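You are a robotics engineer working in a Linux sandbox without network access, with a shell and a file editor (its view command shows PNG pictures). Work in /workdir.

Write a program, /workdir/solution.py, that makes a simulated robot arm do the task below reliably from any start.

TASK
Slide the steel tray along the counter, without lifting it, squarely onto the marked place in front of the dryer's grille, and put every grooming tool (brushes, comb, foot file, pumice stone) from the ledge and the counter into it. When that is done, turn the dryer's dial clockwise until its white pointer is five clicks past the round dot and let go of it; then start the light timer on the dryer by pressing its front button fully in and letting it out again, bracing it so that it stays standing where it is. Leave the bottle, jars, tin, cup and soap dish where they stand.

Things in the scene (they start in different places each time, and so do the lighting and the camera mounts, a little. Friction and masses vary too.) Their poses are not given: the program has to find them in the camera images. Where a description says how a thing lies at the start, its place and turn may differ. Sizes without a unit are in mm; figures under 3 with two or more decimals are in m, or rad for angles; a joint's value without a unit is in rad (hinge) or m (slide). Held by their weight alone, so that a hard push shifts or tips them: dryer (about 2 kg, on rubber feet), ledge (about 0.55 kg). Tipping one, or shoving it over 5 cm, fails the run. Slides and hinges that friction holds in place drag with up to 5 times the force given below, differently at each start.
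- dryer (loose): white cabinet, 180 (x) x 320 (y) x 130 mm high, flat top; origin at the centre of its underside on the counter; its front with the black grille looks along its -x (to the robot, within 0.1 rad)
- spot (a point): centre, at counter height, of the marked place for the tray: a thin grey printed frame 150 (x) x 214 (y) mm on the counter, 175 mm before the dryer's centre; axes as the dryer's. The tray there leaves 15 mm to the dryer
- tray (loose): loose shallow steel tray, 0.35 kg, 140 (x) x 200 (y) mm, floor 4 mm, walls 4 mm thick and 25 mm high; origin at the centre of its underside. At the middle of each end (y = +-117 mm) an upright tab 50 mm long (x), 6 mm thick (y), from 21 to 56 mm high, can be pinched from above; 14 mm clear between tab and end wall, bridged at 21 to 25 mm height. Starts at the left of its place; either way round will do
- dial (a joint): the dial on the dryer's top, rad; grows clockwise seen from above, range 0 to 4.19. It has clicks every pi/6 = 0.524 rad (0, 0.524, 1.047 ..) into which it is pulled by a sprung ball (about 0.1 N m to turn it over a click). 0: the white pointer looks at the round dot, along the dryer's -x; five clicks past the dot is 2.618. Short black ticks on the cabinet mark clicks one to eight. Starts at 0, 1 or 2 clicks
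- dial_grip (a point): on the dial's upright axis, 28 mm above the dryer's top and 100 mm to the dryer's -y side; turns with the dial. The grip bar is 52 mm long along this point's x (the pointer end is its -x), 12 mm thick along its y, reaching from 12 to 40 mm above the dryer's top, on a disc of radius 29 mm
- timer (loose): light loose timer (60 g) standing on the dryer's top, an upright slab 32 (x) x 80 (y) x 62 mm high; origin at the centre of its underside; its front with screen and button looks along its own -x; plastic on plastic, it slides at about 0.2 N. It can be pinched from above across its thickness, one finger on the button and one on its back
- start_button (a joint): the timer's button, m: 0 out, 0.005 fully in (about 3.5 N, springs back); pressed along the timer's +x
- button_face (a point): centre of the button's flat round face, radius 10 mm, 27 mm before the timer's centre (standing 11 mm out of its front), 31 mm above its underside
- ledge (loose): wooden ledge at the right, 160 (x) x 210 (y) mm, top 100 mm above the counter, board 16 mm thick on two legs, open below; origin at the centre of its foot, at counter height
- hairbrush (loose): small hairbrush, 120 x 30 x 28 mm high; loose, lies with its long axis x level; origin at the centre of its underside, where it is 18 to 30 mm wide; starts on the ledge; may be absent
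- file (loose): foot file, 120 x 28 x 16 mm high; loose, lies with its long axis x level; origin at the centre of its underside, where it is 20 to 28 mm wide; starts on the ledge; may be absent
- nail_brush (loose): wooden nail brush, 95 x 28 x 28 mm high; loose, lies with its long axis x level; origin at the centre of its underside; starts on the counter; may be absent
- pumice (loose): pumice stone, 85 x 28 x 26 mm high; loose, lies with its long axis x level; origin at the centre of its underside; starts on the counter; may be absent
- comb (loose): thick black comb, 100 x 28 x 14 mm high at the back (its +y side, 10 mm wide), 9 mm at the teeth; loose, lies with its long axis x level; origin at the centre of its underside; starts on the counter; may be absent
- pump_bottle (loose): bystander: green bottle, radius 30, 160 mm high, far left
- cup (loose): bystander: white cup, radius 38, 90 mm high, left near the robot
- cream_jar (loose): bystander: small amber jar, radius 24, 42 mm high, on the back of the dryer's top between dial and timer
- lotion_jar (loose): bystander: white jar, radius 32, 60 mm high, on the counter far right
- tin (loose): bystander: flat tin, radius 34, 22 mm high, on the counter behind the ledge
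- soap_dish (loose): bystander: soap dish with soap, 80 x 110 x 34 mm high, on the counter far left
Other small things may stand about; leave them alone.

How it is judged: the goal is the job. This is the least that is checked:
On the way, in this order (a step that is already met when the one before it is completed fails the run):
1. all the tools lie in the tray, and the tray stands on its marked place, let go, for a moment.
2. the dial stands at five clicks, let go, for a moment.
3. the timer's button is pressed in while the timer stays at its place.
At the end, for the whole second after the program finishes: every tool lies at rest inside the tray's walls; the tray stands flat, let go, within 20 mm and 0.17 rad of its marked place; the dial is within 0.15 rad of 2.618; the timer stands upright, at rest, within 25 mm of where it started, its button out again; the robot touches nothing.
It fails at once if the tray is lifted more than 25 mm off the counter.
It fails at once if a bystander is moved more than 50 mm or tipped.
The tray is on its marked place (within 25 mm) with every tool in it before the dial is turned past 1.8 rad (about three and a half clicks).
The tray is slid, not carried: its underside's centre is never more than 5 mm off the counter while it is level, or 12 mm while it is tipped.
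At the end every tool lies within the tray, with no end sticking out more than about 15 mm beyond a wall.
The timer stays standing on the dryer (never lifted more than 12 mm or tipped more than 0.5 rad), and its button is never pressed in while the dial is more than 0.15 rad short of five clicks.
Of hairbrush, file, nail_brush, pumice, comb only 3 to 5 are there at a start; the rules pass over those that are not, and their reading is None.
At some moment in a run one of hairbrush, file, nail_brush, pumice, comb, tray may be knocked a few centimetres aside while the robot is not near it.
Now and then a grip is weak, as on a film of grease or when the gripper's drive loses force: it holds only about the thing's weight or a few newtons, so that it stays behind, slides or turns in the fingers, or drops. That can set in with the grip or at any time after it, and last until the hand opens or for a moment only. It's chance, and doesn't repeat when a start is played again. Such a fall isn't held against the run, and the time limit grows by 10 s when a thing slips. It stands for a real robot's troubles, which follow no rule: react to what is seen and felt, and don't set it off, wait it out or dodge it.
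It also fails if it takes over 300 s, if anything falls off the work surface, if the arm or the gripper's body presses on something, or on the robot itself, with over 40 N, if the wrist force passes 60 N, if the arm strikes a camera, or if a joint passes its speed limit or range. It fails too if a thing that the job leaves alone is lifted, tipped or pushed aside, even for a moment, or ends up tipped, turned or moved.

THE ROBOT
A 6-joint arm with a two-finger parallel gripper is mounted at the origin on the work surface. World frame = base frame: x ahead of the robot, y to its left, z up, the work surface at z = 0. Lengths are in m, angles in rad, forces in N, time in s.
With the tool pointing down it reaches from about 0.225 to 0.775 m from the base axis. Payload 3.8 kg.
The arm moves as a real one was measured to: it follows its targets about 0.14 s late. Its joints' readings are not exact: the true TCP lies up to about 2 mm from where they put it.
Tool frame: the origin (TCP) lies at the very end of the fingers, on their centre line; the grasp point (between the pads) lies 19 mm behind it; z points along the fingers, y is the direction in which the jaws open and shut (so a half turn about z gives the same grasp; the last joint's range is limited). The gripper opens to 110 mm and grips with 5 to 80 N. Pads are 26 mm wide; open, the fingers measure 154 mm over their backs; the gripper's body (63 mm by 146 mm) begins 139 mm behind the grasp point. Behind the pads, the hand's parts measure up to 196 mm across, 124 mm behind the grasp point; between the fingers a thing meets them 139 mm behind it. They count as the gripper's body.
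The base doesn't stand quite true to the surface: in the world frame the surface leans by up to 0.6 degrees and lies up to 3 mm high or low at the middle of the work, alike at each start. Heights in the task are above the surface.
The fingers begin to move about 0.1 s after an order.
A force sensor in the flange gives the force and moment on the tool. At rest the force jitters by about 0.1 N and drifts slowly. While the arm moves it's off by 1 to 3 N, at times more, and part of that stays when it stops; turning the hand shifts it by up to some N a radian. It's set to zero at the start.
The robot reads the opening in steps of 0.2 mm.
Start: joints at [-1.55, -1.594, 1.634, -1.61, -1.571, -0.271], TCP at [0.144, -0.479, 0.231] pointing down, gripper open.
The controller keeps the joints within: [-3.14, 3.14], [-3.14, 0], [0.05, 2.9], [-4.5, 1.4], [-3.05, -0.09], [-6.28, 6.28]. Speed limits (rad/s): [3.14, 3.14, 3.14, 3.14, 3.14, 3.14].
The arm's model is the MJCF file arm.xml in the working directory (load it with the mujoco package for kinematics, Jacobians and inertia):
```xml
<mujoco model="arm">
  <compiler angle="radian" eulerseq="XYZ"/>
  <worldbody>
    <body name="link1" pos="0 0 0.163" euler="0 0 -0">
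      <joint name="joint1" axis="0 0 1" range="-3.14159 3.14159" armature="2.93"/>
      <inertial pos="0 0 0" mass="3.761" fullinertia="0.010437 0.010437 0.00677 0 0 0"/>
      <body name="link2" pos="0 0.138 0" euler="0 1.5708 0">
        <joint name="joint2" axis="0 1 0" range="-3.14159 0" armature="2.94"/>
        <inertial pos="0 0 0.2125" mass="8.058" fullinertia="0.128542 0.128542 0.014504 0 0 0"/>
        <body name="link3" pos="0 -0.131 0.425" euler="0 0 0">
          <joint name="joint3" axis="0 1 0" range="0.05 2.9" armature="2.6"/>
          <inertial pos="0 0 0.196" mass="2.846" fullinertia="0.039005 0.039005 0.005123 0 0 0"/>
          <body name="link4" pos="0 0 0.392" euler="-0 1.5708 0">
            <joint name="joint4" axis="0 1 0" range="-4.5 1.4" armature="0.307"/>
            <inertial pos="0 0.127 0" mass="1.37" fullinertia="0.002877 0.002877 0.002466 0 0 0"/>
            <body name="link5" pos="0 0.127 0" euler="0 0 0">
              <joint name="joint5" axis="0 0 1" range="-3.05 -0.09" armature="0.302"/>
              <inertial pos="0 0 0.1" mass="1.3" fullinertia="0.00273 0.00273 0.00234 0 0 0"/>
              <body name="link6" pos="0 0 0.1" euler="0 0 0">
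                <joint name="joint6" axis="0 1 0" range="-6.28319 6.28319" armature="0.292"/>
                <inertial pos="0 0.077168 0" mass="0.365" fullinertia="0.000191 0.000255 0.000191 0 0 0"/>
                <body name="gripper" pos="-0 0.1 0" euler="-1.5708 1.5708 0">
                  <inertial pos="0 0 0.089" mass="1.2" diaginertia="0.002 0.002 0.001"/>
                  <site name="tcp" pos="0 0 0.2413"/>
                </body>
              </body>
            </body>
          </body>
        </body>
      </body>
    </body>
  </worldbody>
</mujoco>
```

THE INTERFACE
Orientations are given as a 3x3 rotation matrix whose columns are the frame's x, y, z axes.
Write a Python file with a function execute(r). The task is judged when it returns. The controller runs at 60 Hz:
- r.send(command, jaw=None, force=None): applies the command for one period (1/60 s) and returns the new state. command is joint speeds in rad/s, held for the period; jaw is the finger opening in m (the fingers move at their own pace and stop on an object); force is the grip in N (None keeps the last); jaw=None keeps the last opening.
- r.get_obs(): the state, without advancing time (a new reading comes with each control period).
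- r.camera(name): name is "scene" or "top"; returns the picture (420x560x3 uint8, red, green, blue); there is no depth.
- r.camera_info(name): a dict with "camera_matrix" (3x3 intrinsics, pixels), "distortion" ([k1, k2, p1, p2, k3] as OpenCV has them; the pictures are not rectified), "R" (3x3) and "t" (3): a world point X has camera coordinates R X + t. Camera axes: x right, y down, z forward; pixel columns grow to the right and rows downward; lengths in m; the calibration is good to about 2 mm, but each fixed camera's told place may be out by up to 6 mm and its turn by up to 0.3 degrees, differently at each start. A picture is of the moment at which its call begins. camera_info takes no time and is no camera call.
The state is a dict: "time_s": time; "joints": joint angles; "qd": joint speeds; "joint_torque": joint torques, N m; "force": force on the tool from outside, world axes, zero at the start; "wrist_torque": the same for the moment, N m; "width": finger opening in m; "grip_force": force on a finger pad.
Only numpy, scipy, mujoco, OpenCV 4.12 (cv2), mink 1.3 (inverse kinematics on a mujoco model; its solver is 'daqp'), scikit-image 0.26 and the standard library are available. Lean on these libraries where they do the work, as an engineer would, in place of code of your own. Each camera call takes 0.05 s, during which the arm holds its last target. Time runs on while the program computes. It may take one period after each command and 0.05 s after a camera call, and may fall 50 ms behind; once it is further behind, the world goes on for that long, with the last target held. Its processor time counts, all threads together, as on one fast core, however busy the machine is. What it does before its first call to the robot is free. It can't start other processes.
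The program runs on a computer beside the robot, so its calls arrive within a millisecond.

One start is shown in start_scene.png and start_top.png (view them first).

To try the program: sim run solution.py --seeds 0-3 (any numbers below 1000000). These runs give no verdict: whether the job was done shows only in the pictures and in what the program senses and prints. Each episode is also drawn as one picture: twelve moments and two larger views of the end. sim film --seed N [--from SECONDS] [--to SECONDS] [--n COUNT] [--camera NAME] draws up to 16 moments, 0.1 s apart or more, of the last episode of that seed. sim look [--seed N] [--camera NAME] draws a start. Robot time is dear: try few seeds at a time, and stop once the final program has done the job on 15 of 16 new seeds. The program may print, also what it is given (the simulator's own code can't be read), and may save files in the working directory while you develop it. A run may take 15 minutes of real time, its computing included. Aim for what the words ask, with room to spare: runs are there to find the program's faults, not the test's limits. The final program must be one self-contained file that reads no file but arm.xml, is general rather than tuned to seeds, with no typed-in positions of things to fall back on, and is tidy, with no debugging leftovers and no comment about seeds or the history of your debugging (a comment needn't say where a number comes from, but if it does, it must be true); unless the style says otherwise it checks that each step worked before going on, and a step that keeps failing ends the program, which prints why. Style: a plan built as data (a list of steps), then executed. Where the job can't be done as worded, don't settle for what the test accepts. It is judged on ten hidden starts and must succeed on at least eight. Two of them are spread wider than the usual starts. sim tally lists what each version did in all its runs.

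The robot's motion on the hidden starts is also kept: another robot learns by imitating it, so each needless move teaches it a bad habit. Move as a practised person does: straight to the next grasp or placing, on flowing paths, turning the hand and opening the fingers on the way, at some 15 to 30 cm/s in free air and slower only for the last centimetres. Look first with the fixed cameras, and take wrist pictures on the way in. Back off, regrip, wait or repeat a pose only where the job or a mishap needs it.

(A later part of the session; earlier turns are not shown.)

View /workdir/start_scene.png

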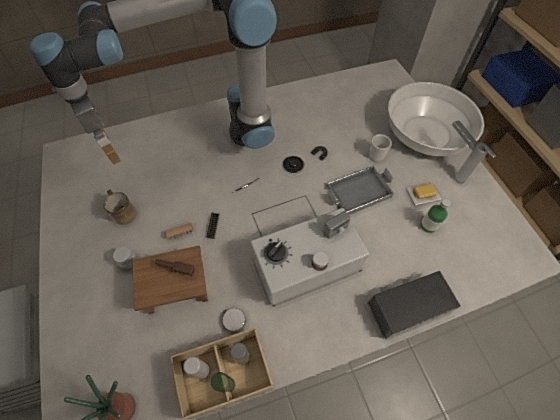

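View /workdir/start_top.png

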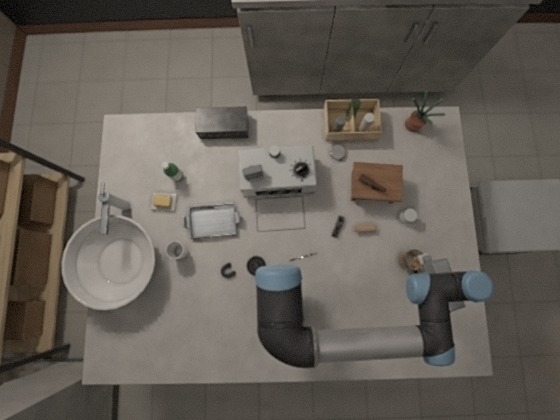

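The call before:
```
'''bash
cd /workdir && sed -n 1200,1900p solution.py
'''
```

```text
        self.jaw, self.grip = 0.0, grip
        self.step()

    def wait_for_grip(self, each_period=None):
        """Wait until the fingers have stopped closing."""
        widths = []
        while len(widths) < 60:
            widths.append(self.width)
            pressing = self.state["grip_force"] > 0.7 * self.grip or len(widths) > 30
            if pressing and len(widths) > 3 and abs(widths[-4] - widths[-1]) < 0.0003:
                break
            self.step(each_period() if each_period else None)

    def move_fingers(self, width, speed, grip):
        """Take the fingers gently from where they are to an opening."""
        self.grip = grip
        periods = int(abs(width - self.width) / speed / DT) + 2
        for jaw in np.linspace(self.width, width, periods):
            self.jaw = jaw
            self.step()

    def let_go(self, gap):
        """Open the fingers by a gap."""
        self.jaw = min(self.width + gap, 0.11)
        half_open = self.jaw - gap / 2
        self.wait(0.6, until=lambda: self.width > half_open and self.state["grip_force"] < 1)


# -------------------------------------------------------------------------------------- planning

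def hand_points(width, spacing):
    """Points on the fingers and the body, in the frame of the hand."""
    heights = np.r_[np.arange(0, 0.147, spacing), 0.147]
    backs = np.interp(heights, FINGER_HEIGHTS, FINGER_THICKNESS)
    across = (-1, 0, 1) if spacing < 0.015 else (-1, 1)
    finger = np.array([(k * FINGER_HALF_WIDTH, width / 2 + y, -h) for h, back in zip(heights, backs)
                       for k in across for y in ((0, back) if h < 0.07 else (back,))])
    body = list(product((-0.032, 0.032), np.linspace(-0.073, 0.073, 5), (-0.158,)))
    return np.vstack([finger, finger * [1, -1, 1], body])


def body_points(shape):
    """Points on the long edges of a thing, in its own frame."""
    return np.vstack([list(product(np.linspace(x0, x1, 5), (y0, y1), (z0, z1)))
                      for (x0, y0, z0), (x1, y1, z1) in zip(shape.low, shape.high)])


def placed(poses, points):
    """Points of the hand's frame in the world, for each of some hand poses."""
    poses = np.atleast_2d(poses)
    return points @ hand_rotation(poses).transpose(0, 2, 1) + poses[:, None, :3]


def clearance(points, things, most=0.03):
    """For each set of points (one set per row), the room to the nearest thing, up to `most`."""
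    room = np.full(len(points), most)
    for thing in things:
        doubt = DOUBT.get(thing.name, 0)
        near = points[..., 2] < thing.z + thing.shape.height + most + doubt
        reach = thing.shape.radius + most + doubt
        near &= ((points[..., :2] - thing.pose[:2]) ** 2).sum(-1) < reach ** 2
        if near.any():
            np.minimum.at(room, np.nonzero(near)[0], thing.distance(points[near]) - doubt)
    return room


def nearest_yaw(yaw, now):
    """Of the hand's yaws that give the same grasp, the nearest one that the wrist has room for."""
    options = yaw % np.pi + np.pi * np.arange(3)
    options = options[(options > 0.6) & (options < 6.6)]
    return options[np.abs(options - now).argmin()]


def curve(start, goal, leads, handles, aside):
    """A path that leaves and comes in straight along the fingers, with a Bezier arc between.

    leads: the lengths of the straight ends; handles: how far the arc swings out beyond each.
    """
    ends, backs = np.array([start[:3], goal[:3]]), -hand_rotation(np.array([start, goal]))[:, :, 2]
    out, into = ends + backs * np.c_[leads]
    rise, fall = ends + backs * np.c_[np.add(leads, handles)]
    u = np.linspace(0, 1, 50)[:, None]
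    arc = (1 - u) ** 3 * out + 3 * u * (1 - u) * ((1 - u) * rise + u * fall) + u ** 3 * into
    arc += aside * (4 * u * (1 - u)) ** 2
    share = np.r_[0, np.cumsum(np.linalg.norm(np.diff(arc, axis=0), axis=1))][:, None]
    share /= share[-1]
    angles = start[3:] + (goal[3:] - start[3:]) * share ** 2 * (3 - 2 * share)
    return np.vstack([start, np.hstack([arc, angles]), goal])


def route(start, goal, points, obstacles, leads):
    """The shortest of a family of arcs that keeps points of the hand clear of the obstacles."""
    line = goal[:3] - start[:3]
    span = np.linalg.norm(line[:2])
    across = np.array([-line[1], line[0], 0]) / (span + 1e-6)
    across *= -np.sign(across @ (start[:3] + goal[:3]))  # towards the robot
    least = np.where(np.array(leads) > 0.01, np.clip(0.3 * span, 0.01, 0.07), 0.005)
    swings = np.array(list(product((0, 0.04, 0.09, 0.16, 0.26), repeat=2)))
    options = []
    for swing, aside in product(swings, (0, 0.03, 0.07)):
        path = curve(start, goal, leads + 0.2 * swing, least + swing, aside * across)
        along = path_lengths(path)
        options.append((along[-1] + 0.7 * aside, along, path))
    best, best_cost = None, np.inf
    for cost, along, path in sorted(options, key=lambda option: option[0]):
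        if cost > best_cost:
            break
        s = np.linspace(min(leads[0], 0.03), along[-1] - leads[1], 26)
        wanted = np.minimum(0.02, 0.005 + 0.3 * np.minimum(s - s[0], s[-1] - s))
        room = clearance(placed(resample(path, along, s), points), obstacles, 0.02)
        cost += 5 * np.maximum(wanted - room, 0).sum() + 100 * np.maximum(-room, 0).sum()
        if cost < best_cost:
            best, best_cost = path, cost
    return best


@dataclass
class Grasp:
    """A pinch across a tool."""
    pose: np.ndarray  # of the hand
    opening: float
    room: float


def plan_grasp(tool, obstacles, yaw_now):
    """The plainest pinch across a tool that leaves the hand room, or else the roomiest."""
    width, tall = 2 * tool.shape.half[1], tool.shape.height > 0.02
    shifts = PINCH_AT.get(tool.name, (0, -0.012, 0.012, -0.024, 0.024, -0.032, 0.032))
    tilts = [(0, 0)] + [tilt for angle in (-0.12, 0.12, -0.24, 0.24, -0.36, 0.36)
                        for tilt in ((angle, 0), (0, angle)) if tall or abs(tilt[1]) < 0.3]
    yaw = nearest_yaw(tool.pose[2], yaw_now)

    def effort(option):
        shift, gap, (pitch, roll) = option
        return 25 * abs(shift - shifts[0]) + 45 * (0.028 - gap) + 3 * abs(pitch) + 5 * abs(roll)

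    best = None
    for option in sorted(product(shifts, (0.028, 0.018, 0.01), tilts), key=effort):
        shift, gap, (pitch, roll) = option
        opening = width + gap
        lowest_corner = opening / 2 * abs(np.sin(roll)) + FINGER_HALF_WIDTH * abs(np.sin(pitch))
        tips = max(0.009 if tall else 0.003, lowest_corner + 0.002)
        pose = hand_pose(tool.to_world([shift, 0, tips]), yaw, pitch, roll)
        pose[:2] += hand_rotation(pose)[:2, 2] * max(tool.shape.height / 2 - tips, 0)
        points = np.maximum(placed(pose, hand_points(opening, 0.009)), [-9, -9, tool.z + 0.009])
        room = clearance(points, obstacles)[0]
        merit = min(room, 0.005) - 0.001 * effort(option)
        if best is None or merit > best[0]:
            best = merit, Grasp(pose, opening, room)
        if room >= 0.005:
            break
    return best[1]


def tray_slots(names):
    """Each tool's place across the tray, from the right. A full tray leaves the fingers least room,
    so there the flat tools, which go in before their neighbours, lie between the tall ones."""
    if len(names) == len(TOOLS):
        names = ("hairbrush", "file", "pumice", "comb", "nail_brush")
    widths = np.array([2 * SHAPES[name].half[1] for name in names])
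    gaps = np.r_[1.25, np.ones(len(names) - 1), 1.25]
    gaps *= (2 * TRAY_INSIDE[1] - widths.sum()) / gaps.sum()
    return dict(zip(names, np.cumsum(gaps[:-1] + widths) - widths / 2 - TRAY_INSIDE[1]))


def plan_descent(laid, goal):
    """The hand's poses from above the tray's rim down to a goal, at which the tool is laid.

    A tool that only just fits goes in head first and is then drawn clear of the other wall.
    """
    if TRAY_INSIDE[0] - laid.shape.half[0] > 0.012:
        return np.array([goal + [0, 0, 0.024, 0, 0, 0], goal])
    grip, facing = laid.to_local(goal[:3]), np.cos(laid.pose[2] - goal[3])
    # Towards the head, up, and tilt (head down).
    stages = np.array([(-0.004, 0.030, 0.14), (-0.004, 0.023, 0.14), (0.003, 0.016, 0.14),
                       (0.003, 0.011, 0.11), (0.001, 0.0, 0.0)])
    stages = resample(stages, np.arange(len(stages)), np.linspace(0, len(stages) - 1, 25))
    stages[1:-1] = gaussian_filter1d(stages, 1.2, axis=0, mode="nearest")[1:-1]
    return np.array([
        hand_pose(laid.to_world(Rotation.from_rotvec([0, tilt, 0]).apply(grip) + [ahead, 0, up]),
                  goal[3], goal[4] + facing * tilt) for ahead, up, tilt in stages])


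def gap_to_tray(poses, things):
    """For each of some poses of the tray, the room between its walls and the nearest thing."""
    gaps = np.full(len(poses), np.inf)
    for thing in things:
        outline = thing.shape.parts[0][0]
        if thing.name in ("dryer", "ledge", *TOOLS):
            outline = np.vstack([rectangle(*thing.shape.half, 9)[0], thing.shape.corners])[:, :2]
        x, y = (thing.to_world(np.c_[outline, 0 * outline[:, 0]])[:, :2] - poses[:, None, :2]).T
        cos, sin = np.cos(poses[:, 2]), np.sin(poses[:, 2])
        beyond = np.abs([cos * x + sin * y, cos * y - sin * x]).T - SHAPES["tray_walls"].half
        gap = np.linalg.norm(beyond.clip(0), axis=-1) + np.minimum(beyond.max(-1), 0)
        gaps = np.minimum(gaps, gap.min(1) - DOUBT.get(thing.name, 0))
    return gaps


def plan_slide(scene, margin):
    """The tray's poses on its way to the marked place: the straightest Bezier curve that keeps a
    margin to the things that must stay put, and if it can to the loose tools."""
    start, goal = scene["tray"].pose, scene.spot.pose
    change = np.r_[goal[:2] - start[:2], wrap(goal[2] - start[2], np.pi)]
    standing = [thing for thing in scene.others("tray") if thing.z == 0]
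    fixed = [thing for thing in standing if thing.name not in TOOLS]
    loose = [thing for thing in standing if thing.name in TOOLS]
    tips = np.array([corner for corner in SHAPES["tray"].corners if corner[2] == 0 or corner[2] > 0.05])
    u = np.linspace(0, 1, 60)[:, None]

    def curve_for(bends):
        """bends: how far the two inner control points lie from those of the straight way."""
        first, second = np.outer([1 / 3, 2 / 3], change) + bends.reshape(2, 3) / [1, 1, 0.1]
        return start + 3 * u * (1 - u) * ((1 - u) * first + u * second) + u ** 3 * change

    def cost(bends):
        poses = curve_for(bends)[np.r_[0:6, 6:59:3, 59]]
        corners = np.array([Thing("tray", pose).to_world(tips) for pose in poses])
        room = np.minimum(gap_to_tray(poses, fixed), clearance(corners, fixed, margin))
        from_ends = np.linalg.norm(poses[:, None, :2] - [start[:2], goal[:2]], axis=-1)
        wanted = np.minimum(margin, (room[[0, -1]] - 0.001 + 0.25 * from_ends).min(1))
        return (np.linalg.norm(bends) + 40 * max((wanted - room).max(), 0)
                + 12 * np.clip(0.006 - gap_to_tray(poses, loose).min(), 0, 0.012))

    best = np.zeros(6)
    if cost(best) > 0:
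        options = np.array([(out, early * -change[1], 0, into, late * change[1], 0)
                            for out, early, into, late in product(
                                (0.02, -0.02, -0.06), (0, 0.33, -0.3), (0, -0.04), (0, 0.3))])
        best = best_of(lambda many: -np.array([cost(bends) for bends in many]),
                       np.vstack([best, options]), [0.01, 0.02, 0.005] * 2, 120)
    return curve_for(best)


# --------------------------------------------------------------------------------------- the job

class Job:
    """The steps of the job, and what they share: the arm, the cameras and the scene."""

    def __init__(self, robot):
        self.robot, self.arm, self.scene = robot, Arm(robot), Scene()
        self.cameras = {name: Camera(robot.camera_info(name), blur)
                        for name, blur in CAMERA_BLUR.items()}
        self.lost = {}  # tools whose pose is unknown, with the point near which they must be
        self.tray_doubtful = False
        self.slide_unchecked = False  # until the tray has been seen in full after a slide
        self.slide_margin = SLIDE_MARGIN
        self.slots = {}

    # Looking

    def look(self, names=("scene", "top"), shots=1, held=None):
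        """Views from some cameras. held: points of the tool in the hand, in the hand's frame."""
        hulls = self.arm.hulls() + ([] if held is None else list(placed(self.arm.pose, held)))
        pictures = [[self.robot.camera(name) for _ in range(shots)] for name in names]
        return [View(self.cameras[name], np.mean(shot, axis=0, dtype=np.float32), hulls)
                for name, shot in zip(names, pictures)]

    def survey(self):
        self.scene.survey(self.look(shots=2), self.arm.hand())
        if len(self.scene.tools) < 3:
            raise StepFailed(f"three or more tools must be there, but {self.scene.tools} are seen")
        self.slots = tray_slots(self.scene.tools)

    def shown(self, points, joints=None, things=()):
        """For each camera, the share of some points that neither the arm nor the things hide."""
        hulls = self.arm.hulls(joints) + [hull for thing in things for hull in thing.hulls()]
        return {name: 1 - sample(camera.mask(hulls), camera.project(points[None])).mean()
                for name, camera in self.cameras.items()}

    def last_glance(self, name, path, held):
        """A watch for a path, which checks on the way in that a thing is still in its place."""
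        thing, along = self.scene[name], path_lengths(path)
        points = thing.to_world(body_points(thing.shape))
        tall = [other for other in self.scene.surroundings(thing)
                if other.z + other.shape.height > thing.z + 0.055]
        plan = []
        for left in (0.09, 0.14, 0.2, 0.28):
            pose = resample(path, along, along[-1] - left - 0.03)
            shown = self.shown(points, self.arm.joints_for(pose), tall)
            if max(shown.values()) > (0.5 if name == "tray" else 0.75):
                plan = [(left, max(shown, key=shown.get))] if left < along[-1] else []
                break

        def watch(left):
            if plan and left < plan[0][0]:
                if self.scene.seems_moved(name, self.look([plan.pop()[1]], held=held)):
                    self.doubt(name)
                    raise StepFailed(f"the {name} seems to have moved")

        return watch

    def doubt(self, name):
        if name == "tray":
            self.tray_doubtful = True
        else:
            self.lost[name] = self.scene[name].origin

    def stand_back(self, point, reach, held=None):
        """Move the hand no further than needed for the cameras to see the place round a point."""
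        area = grid(area_round(point, reach), reach / 2.01, point[2]).reshape(-1, 3)
        now, bearing = self.arm.pose, np.arctan2(point[1], point[0])
        height = max(now[2], 0.15) + 0.05
        options = [hand_pose(rot(bearing + turn) @ [radius, 0, height], now[3])
< truncated lines 304-357 >
...ol.origin, 0.07, is_tool)

    def undone(self):
        """The steps needed to have all the tools in the tray and the tray on its place."""
        steps = [stow_step(name) for name in self.slots
                 if name in self.lost or not self.scene.in_tray(name)]
        if self.tray_doubtful or not self.scene.tray_on_spot():
            steps.append(SLIDE_STEP)
        return steps

    # Moving

    def plan_travel(self, goal, opening, lead_in, held=None):
        """(path, lead_out): an arc to a pose, and how far it first backs straight out."""
        arm = self.arm
        points = hand_points(max(opening, min(arm.width, 0.06)), 0.021)
        if held is not None:
            points = np.vstack([points, held])

        def is_clear(lead):
            room = clearance(placed(arm.pose, points) + [0, 0, lead], self.scene.others())[0]
            return arm.pose[2] + lead > 0.02 and room > (0.004 if lead > 0.01 else 0.02)

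        lead_out = next(filter(is_clear, (0.001, 0.015, 0.025, 0.035)), 0.05)
        return route(arm.pose, goal, points, self.scene.others(), (lead_out, lead_in)), lead_out

    def travel(self, goal, opening, lead_in, creep=0.0, held=None, check=None):
        """Go to a pose in one arc, setting the fingers on the way; True if it ended by a touch.

        goal: one pose, or several to be passed in turn at the arc's end; held: points of the tool
        in the hand; check: the thing to glance at on the way in.
        """
        arm, goal = self.arm, np.atleast_2d(goal)
        path, lead_out = self.plan_travel(goal[0], opening, lead_in, held)
        path = np.vstack([path, goal[1:]])
        length = path_lengths(path)[-1]
        glance = self.last_glance(check, path, held) if check else None

        def watch(left):
            if held is not None and arm.width < 0.006:
                raise StepFailed("the tool slipped out of the fingers")
            if held is None and length - left > min(lead_out + 0.03, length / 2):
                arm.jaw = opening
            if glance:
                glance(left)

        return arm.follow(path, CRUISE, creep, watch)

    def reach(self, goal, opening, lead_in, creep, check):
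        """Bring the open fingers round a thing."""
        if self.travel(goal, opening, lead_in, creep, check=check) and \
                np.linalg.norm(self.arm.pose[:3] - goal[:3]) > 0.005:
            if check:
                self.doubt(check)
            self.rise(0.04)
            raise StepFailed("the hand met something on its way")

    def rise(self, height):
        goal = self.arm.pose - np.r_[height * hand_rotation(self.arm.pose)[:, 2], 0, 0, 0]
        self.arm.follow(np.array([self.arm.pose, goal]))

    # The steps

    def slide_tray(self):
        arm, scene = self.arm, self.scene
        if self.tray_doubtful:
            self.relocate_tray()
        if scene.tray_on_spot():
            return
        poses, opening = plan_slide(scene, self.slide_margin), 0.04

        def hand_path(side):
            yaw = nearest_yaw(poses[0, 2], arm.pose[3]) - poses[0, 2]
            tab = [0, side * TAB_Y, 0.034]
            return np.array([hand_pose(Thing("tray", pose).to_world(tab), pose[2] + yaw)
                             for pose in poses])

        def merit(path):
            fixed = [thing for thing in scene.others("tray") if thing.z != TRAY_FLOOR]
            room = clearance(placed(path[::3], hand_points(opening, 0.012)), fixed, 0.008).min()
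            return room - 0.005 * np.linalg.norm(path[0, :3] - arm.pose[:3])

        path = max(map(hand_path, (-1, 1)), key=merit)
        self.reach(path[0], opening, 0.03, 0.015, "tray")
        arm.move_fingers(0.0, 0.15, TRAY_GRIP)
        arm.wait_for_grip()
        if not 0.002 < arm.width < TAB_THICKNESS + 0.002:
            arm.let_go(0.03)
            self.doubt("tray")
            raise StepFailed("the fingers did not close on the tray's tab")
        states = []
        blocked = arm.follow(path, SLIDE_SPEED, watch=lambda _: states.append(arm.state),
                             most_drag=SLIDE_DRAG)
        arm.wait(0.1)
        held = all(0.002 < state["width"] < TAB_THICKNESS and state["grip_force"] > TRAY_GRIP / 4
                   for state in states)
        arm.let_go(0.02)
        scene.move_tray(poses[np.linalg.norm(path[:, :3] - arm.pose[:3], axis=1).argmin()])
        self.slide_unchecked = True
        if blocked:
            self.slide_margin += SLIDE_MARGIN
        if blocked or not held:
            self.doubt("tray")
            self.relocate_tray()
        else:
            scene.remember("tray", self.look())
        if not scene.tray_on_spot():
            raise StepFailed("the tray did not reach its place")

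    def stow(self, name):
        """Pick a tool up and lay it in the tray."""
        arm, scene = self.arm, self.scene
        if name in self.lost:
            self.relocate(name)
        if scene.in_tray(name, overhang=0.0) and not self.in_the_way(name):
            return
        tool = scene[name]
        grasp = plan_grasp(tool, scene.others(name), arm.pose[3])
        self.reach(grasp.pose, grasp.opening, 0.03, tool.shape.height - 0.003, name)
        arm.start_closing(TOOL_GRIP)
        self.check_tray(self.look())
        arm.wait_for_grip()
        try:
            if not 0.008 < arm.width < 2 * tool.shape.half[1] + 0.007:
                raise StepFailed(f"the fingers did not close on the {name}")
            del scene.things[name]
            self.carry_to_tray(tool, grasp)
        except StepFailed:
            scene.things.pop(name, None)
            self.lost[name] = np.r_[arm.hand()[0][:2], tool.z]
            arm.jaw = grasp.opening
            raise

    def in_the_way(self, name):
        """Whether a tool in the tray lies on the slot of one that is still to come."""
        tool, tray = self.scene[name], self.scene["tray"]
        leftward = rot(wrap(tray.pose[2], np.pi))[:, 1]
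        across = (tool.to_world(tool.shape.corners) - tray.origin) @ leftward
        return any(across.min() - 0.017 < slot < across.max() + 0.017
                   for other, slot in self.slots.items()
                   if other != name and not self.scene.in_tray(other))

    def carry_to_tray(self, tool, grasp):
        arm, scene = self.arm, self.scene
        upright = grasp.pose * [1, 1, 1, 1, 1, 0]
        shift, _, tips = tool.to_local(grasp.pose[:3])
        upright[:3] = tool.to_world([shift, 0, tips])
        held = (tool.to_world(body_points(tool.shape)) - upright[:3]) @ hand_rotation(upright)
        gap = 0.006 if len(self.slots) == len(TOOLS) else 0.009
        for _ in range(TRIES):
            if self.tray_doubtful:
                self.relocate_tray(held)
            laid, goal = self.plan_laying(tool, upright, held, gap)
            descent = plan_descent(laid, goal)
            try:
                self.travel(descent, arm.width, 0.006, path_lengths(descent)[-1], held, "tray")
                break
            except StepFailed:
                if not self.tray_doubtful:
                    raise
        arm.wait(0.08)
        short = np.linalg.norm(arm.pose[:3] - descent[-1, :3])
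        if short > 0.05:
            raise StepFailed(f"the {tool.name} met something on its way")
        arm.let_go(gap)
        scene.things[tool.name] = laid
        if short > 0.008:
            raise StepFailed(f"the {tool.name} touched down too early")

    def plan_laying(self, tool, upright, held, gap):
        """(tool, hand pose): the free place in the tray that is nearest the tool's own slot."""
        tray = self.scene["tray"]
        axes, grip = rot(wrap(tray.pose[2], np.pi)), tool.to_local(upright[:3])
        points = np.vstack([hand_points(self.arm.width + gap, 0.006), held])
        nearest = nearest_yaw(tray.pose[2], upright[3])
        shifts = sorted(np.arange(-0.078, 0.079, 0.003) - self.slots[tool.name], key=abs)
        options, best = [0.0] + shifts, None
        for yaw, shift in product((nearest, nearest + np.pi * np.sign(np.pi - nearest)), options):
            pose = np.r_[(tray.origin + axes[:, 1] * (self.slots[tool.name] + shift))[:2],
                         tool.pose[2] + yaw - upright[3]]
            laid = Thing(tool.name, pose, TRAY_FLOOR)
            goal = hand_pose(laid.to_world(grip + [0, 0, 0.0022]), yaw, upright[4])
            room = clearance(placed(goal, points), self.scene.others(), 0.005)[0]
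            merit = min(room, -0.001) - 0.03 * abs(shift) - 0.003 * (yaw != nearest)
            if best is None or merit > best[0]:
                best = merit, laid, goal
            if room >= -0.001:
                break
        return best[1:]

    def turn_dial(self):
        arm, scene = self.arm, self.scene
        if self.undone():
            raise StepFailed("the tray is not ready", self.undone())
        if scene.clicks is None:
            self.read_dial()
        if scene.clicks == TARGET_CLICKS:
            return
        dial = scene["dial"]
        goal = hand_pose(dial.origin + [0, 0, 0.017], nearest_yaw(dial.pose[2], arm.pose[3]))
        self.reach(goal, 0.04, 0.03, 0.015, None)
        self.check_tray(self.look())
        if self.undone():
            raise StepFailed("the tray is not ready", self.undone())

        rest, offset = arm.force[:2], np.zeros(6)

        def yielding(pose):
            """The pose, given way sideways so that the hand turns about the dial's own axis."""
            push = arm.force[:2] - rest
            offset[:2] += 0.0006 * DT * push * ramp(np.linalg.norm(push), 1.0, 3.0)
            return pose + offset

        arm.move_fingers(DIAL_BAR - 0.004, 0.08, LIGHT_GRIP)
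        arm.wait_for_grip(lambda: yielding(goal))
        arm.jaw, arm.grip = 0.0, DIAL_GRIP
        turned = goal - [0, 0, 0, (TARGET_CLICKS - scene.clicks) * CLICK, 0, 0]
        scene.clicks, holding = None, True
        for pose in [*timed(np.array([goal, turned]), 1.3 * TURN_RADIUS, 0), *[turned] * 9]:
            arm.step(yielding(pose))
            holding = 0.008 < arm.width < DIAL_BAR + 0.009 and np.linalg.norm(arm.force) < 30
            if not holding:
                break
        arm.let_go(0.02)
        dial.pose = np.r_[arm.pose[:2], dial.pose[2] + arm.pose[3] - goal[3]]
        if not holding:
            raise StepFailed("the dial did not follow the fingers")

    def read_dial(self):
        """Read the dial's setting, moving the hand out of the way if it hides the pointer."""
        scene = self.scene
        scene.clicks, scene.things["dial"] = scene.read_dial(scene["dial"], self.look())
        if scene.clicks is None:
            self.stand_back(scene["dial"].origin, 0.04)
            scene.clicks, scene.things["dial"] = scene.read_dial(scene["dial"], self.look())
        if scene.clicks is None:
            raise StepFailed("the dial cannot be seen")

    def start_timer(self):
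        """Pinch the timer between its button and its back, so that the finger behind braces it."""
        arm, scene = self.arm, self.scene
        timer = scene["timer"]
        yaw = nearest_yaw(timer.pose[2] + np.pi / 2, arm.pose[3])

        def pinch(option):
            opening, along, tips = option
            pose = hand_pose(timer.to_world([(0.032 - TIMER_FREE) / 2, along, tips]), yaw)
            room = clearance(placed(pose, hand_points(opening, 0.006)), scene.others("timer"))[0]
            merit = min(room, (opening - TIMER_FREE) / 2) - 0.2 * abs(along) - 0.15 * tips
            return merit, pose, opening

        options = product((0.08, 0.072, 0.064, 0.058, 0.053), (0, -0.007, 0.007), (0.014, 0.021))
        _, goal, opening = max(map(pinch, options), key=lambda result: result[0])
        if np.linalg.norm(arm.pose[:3] - goal[:3]) > 0.002:
            self.reach(goal, opening, 0.052, 0.02, None)
        self.read_dial()
        if scene.clicks != TARGET_CLICKS:
            raise StepFailed(f"the dial stands at {scene.clicks} clicks", [DIAL_STEP])
        if np.linalg.norm(arm.pose[:3] - goal[:3]) > 0.002:
            self.reach(goal, opening, 0.052, 0.02, None)
        arm.move_fingers(TIMER_PRESSED - 0.006, 0.09, BUTTON_GRIP)
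        arm.start_closing(BUTTON_GRIP)
        arm.wait_for_grip()
        arm.wait(0.2)
        pinched, force = arm.width, arm.state["grip_force"]
        arm.move_fingers(TIMER_FREE + 0.006, 0.07, BUTTON_GRIP)
        arm.jaw = opening
        arm.wait(0.2)
        if not (TIMER_PRESSED - 0.003 < pinched < TIMER_PRESSED and force > BUTTON_GRIP / 2):
            raise StepFailed(f"the button did not go in ({pinched * 1000:.1f} mm at {force:.1f} N)")

    def withdraw(self):
        """Take the hand away and make sure that all is as it should be."""
        self.stand_back(self.scene.spot.origin, 0.12)
        views = self.look()
        self.check_tray(views)
        if self.undone():
            raise StepFailed("the tray was disturbed", self.undone())
        timer = self.scene["timer"]
        result = self.scene.refine(timer, views)
        if result and (result.share < 0.2 or result.thing.offset_from(timer)[0] > 0.02):
            raise StepFailed("the timer no longer stands at its place")


# -------------------------------------------------------------------------------------- the plan

@dataclass(frozen=True)
class Step:
    label: str
    action: Callable
    arguments: tuple = ()


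def stow_step(name):
    return Step(f"put the {name} in the tray", Job.stow, (name,))


SLIDE_STEP = Step("slide the tray onto its place", Job.slide_tray)
DIAL_STEP = Step("turn the dial to five clicks", Job.turn_dial)
TIMER_STEP = Step("start the timer", Job.start_timer)
WITHDRAW_STEP = Step("withdraw and check", Job.withdraw)


def make_plan(scene):
    """The job as a list of steps. Tools that lie in the tray's way go in before it is slid."""
    slide = plan_slide(scene, SLIDE_MARGIN)
    first = [name for name in scene.tools
             if scene[name].z == 0 and gap_to_tray(slide, [scene[name]]).min() < -0.003]
    later = [name for name in scene.tools if name not in first]
    return [*map(stow_step, first), SLIDE_STEP, *map(stow_step, later),
            DIAL_STEP, TIMER_STEP, WITHDRAW_STEP]


def execute(r):
    job = Job(r)
    try:
        job.survey()
    except StepFailed as failure:
        print(f"Giving up before starting: {failure}.")
        return
    plan, failures = make_plan(job.scene), Counter()
    while plan:
        step = plan[0]
        try:
            step.action(job, *step.arguments)
        except StepFailed as failure:
            failures[step] += 1
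            print(f"{job.arm.state['time_s']:5.1f} s  could not {step.label}: {failure}")
            if failures[step] >= TRIES:
                print(f"Giving up after {TRIES} tries to {step.label}.")
                return
            plan = failure.first_do + plan
        else:
            print(f"{job.arm.state['time_s']:5.1f} s  done: {step.label}")
            plan.pop(0)
```

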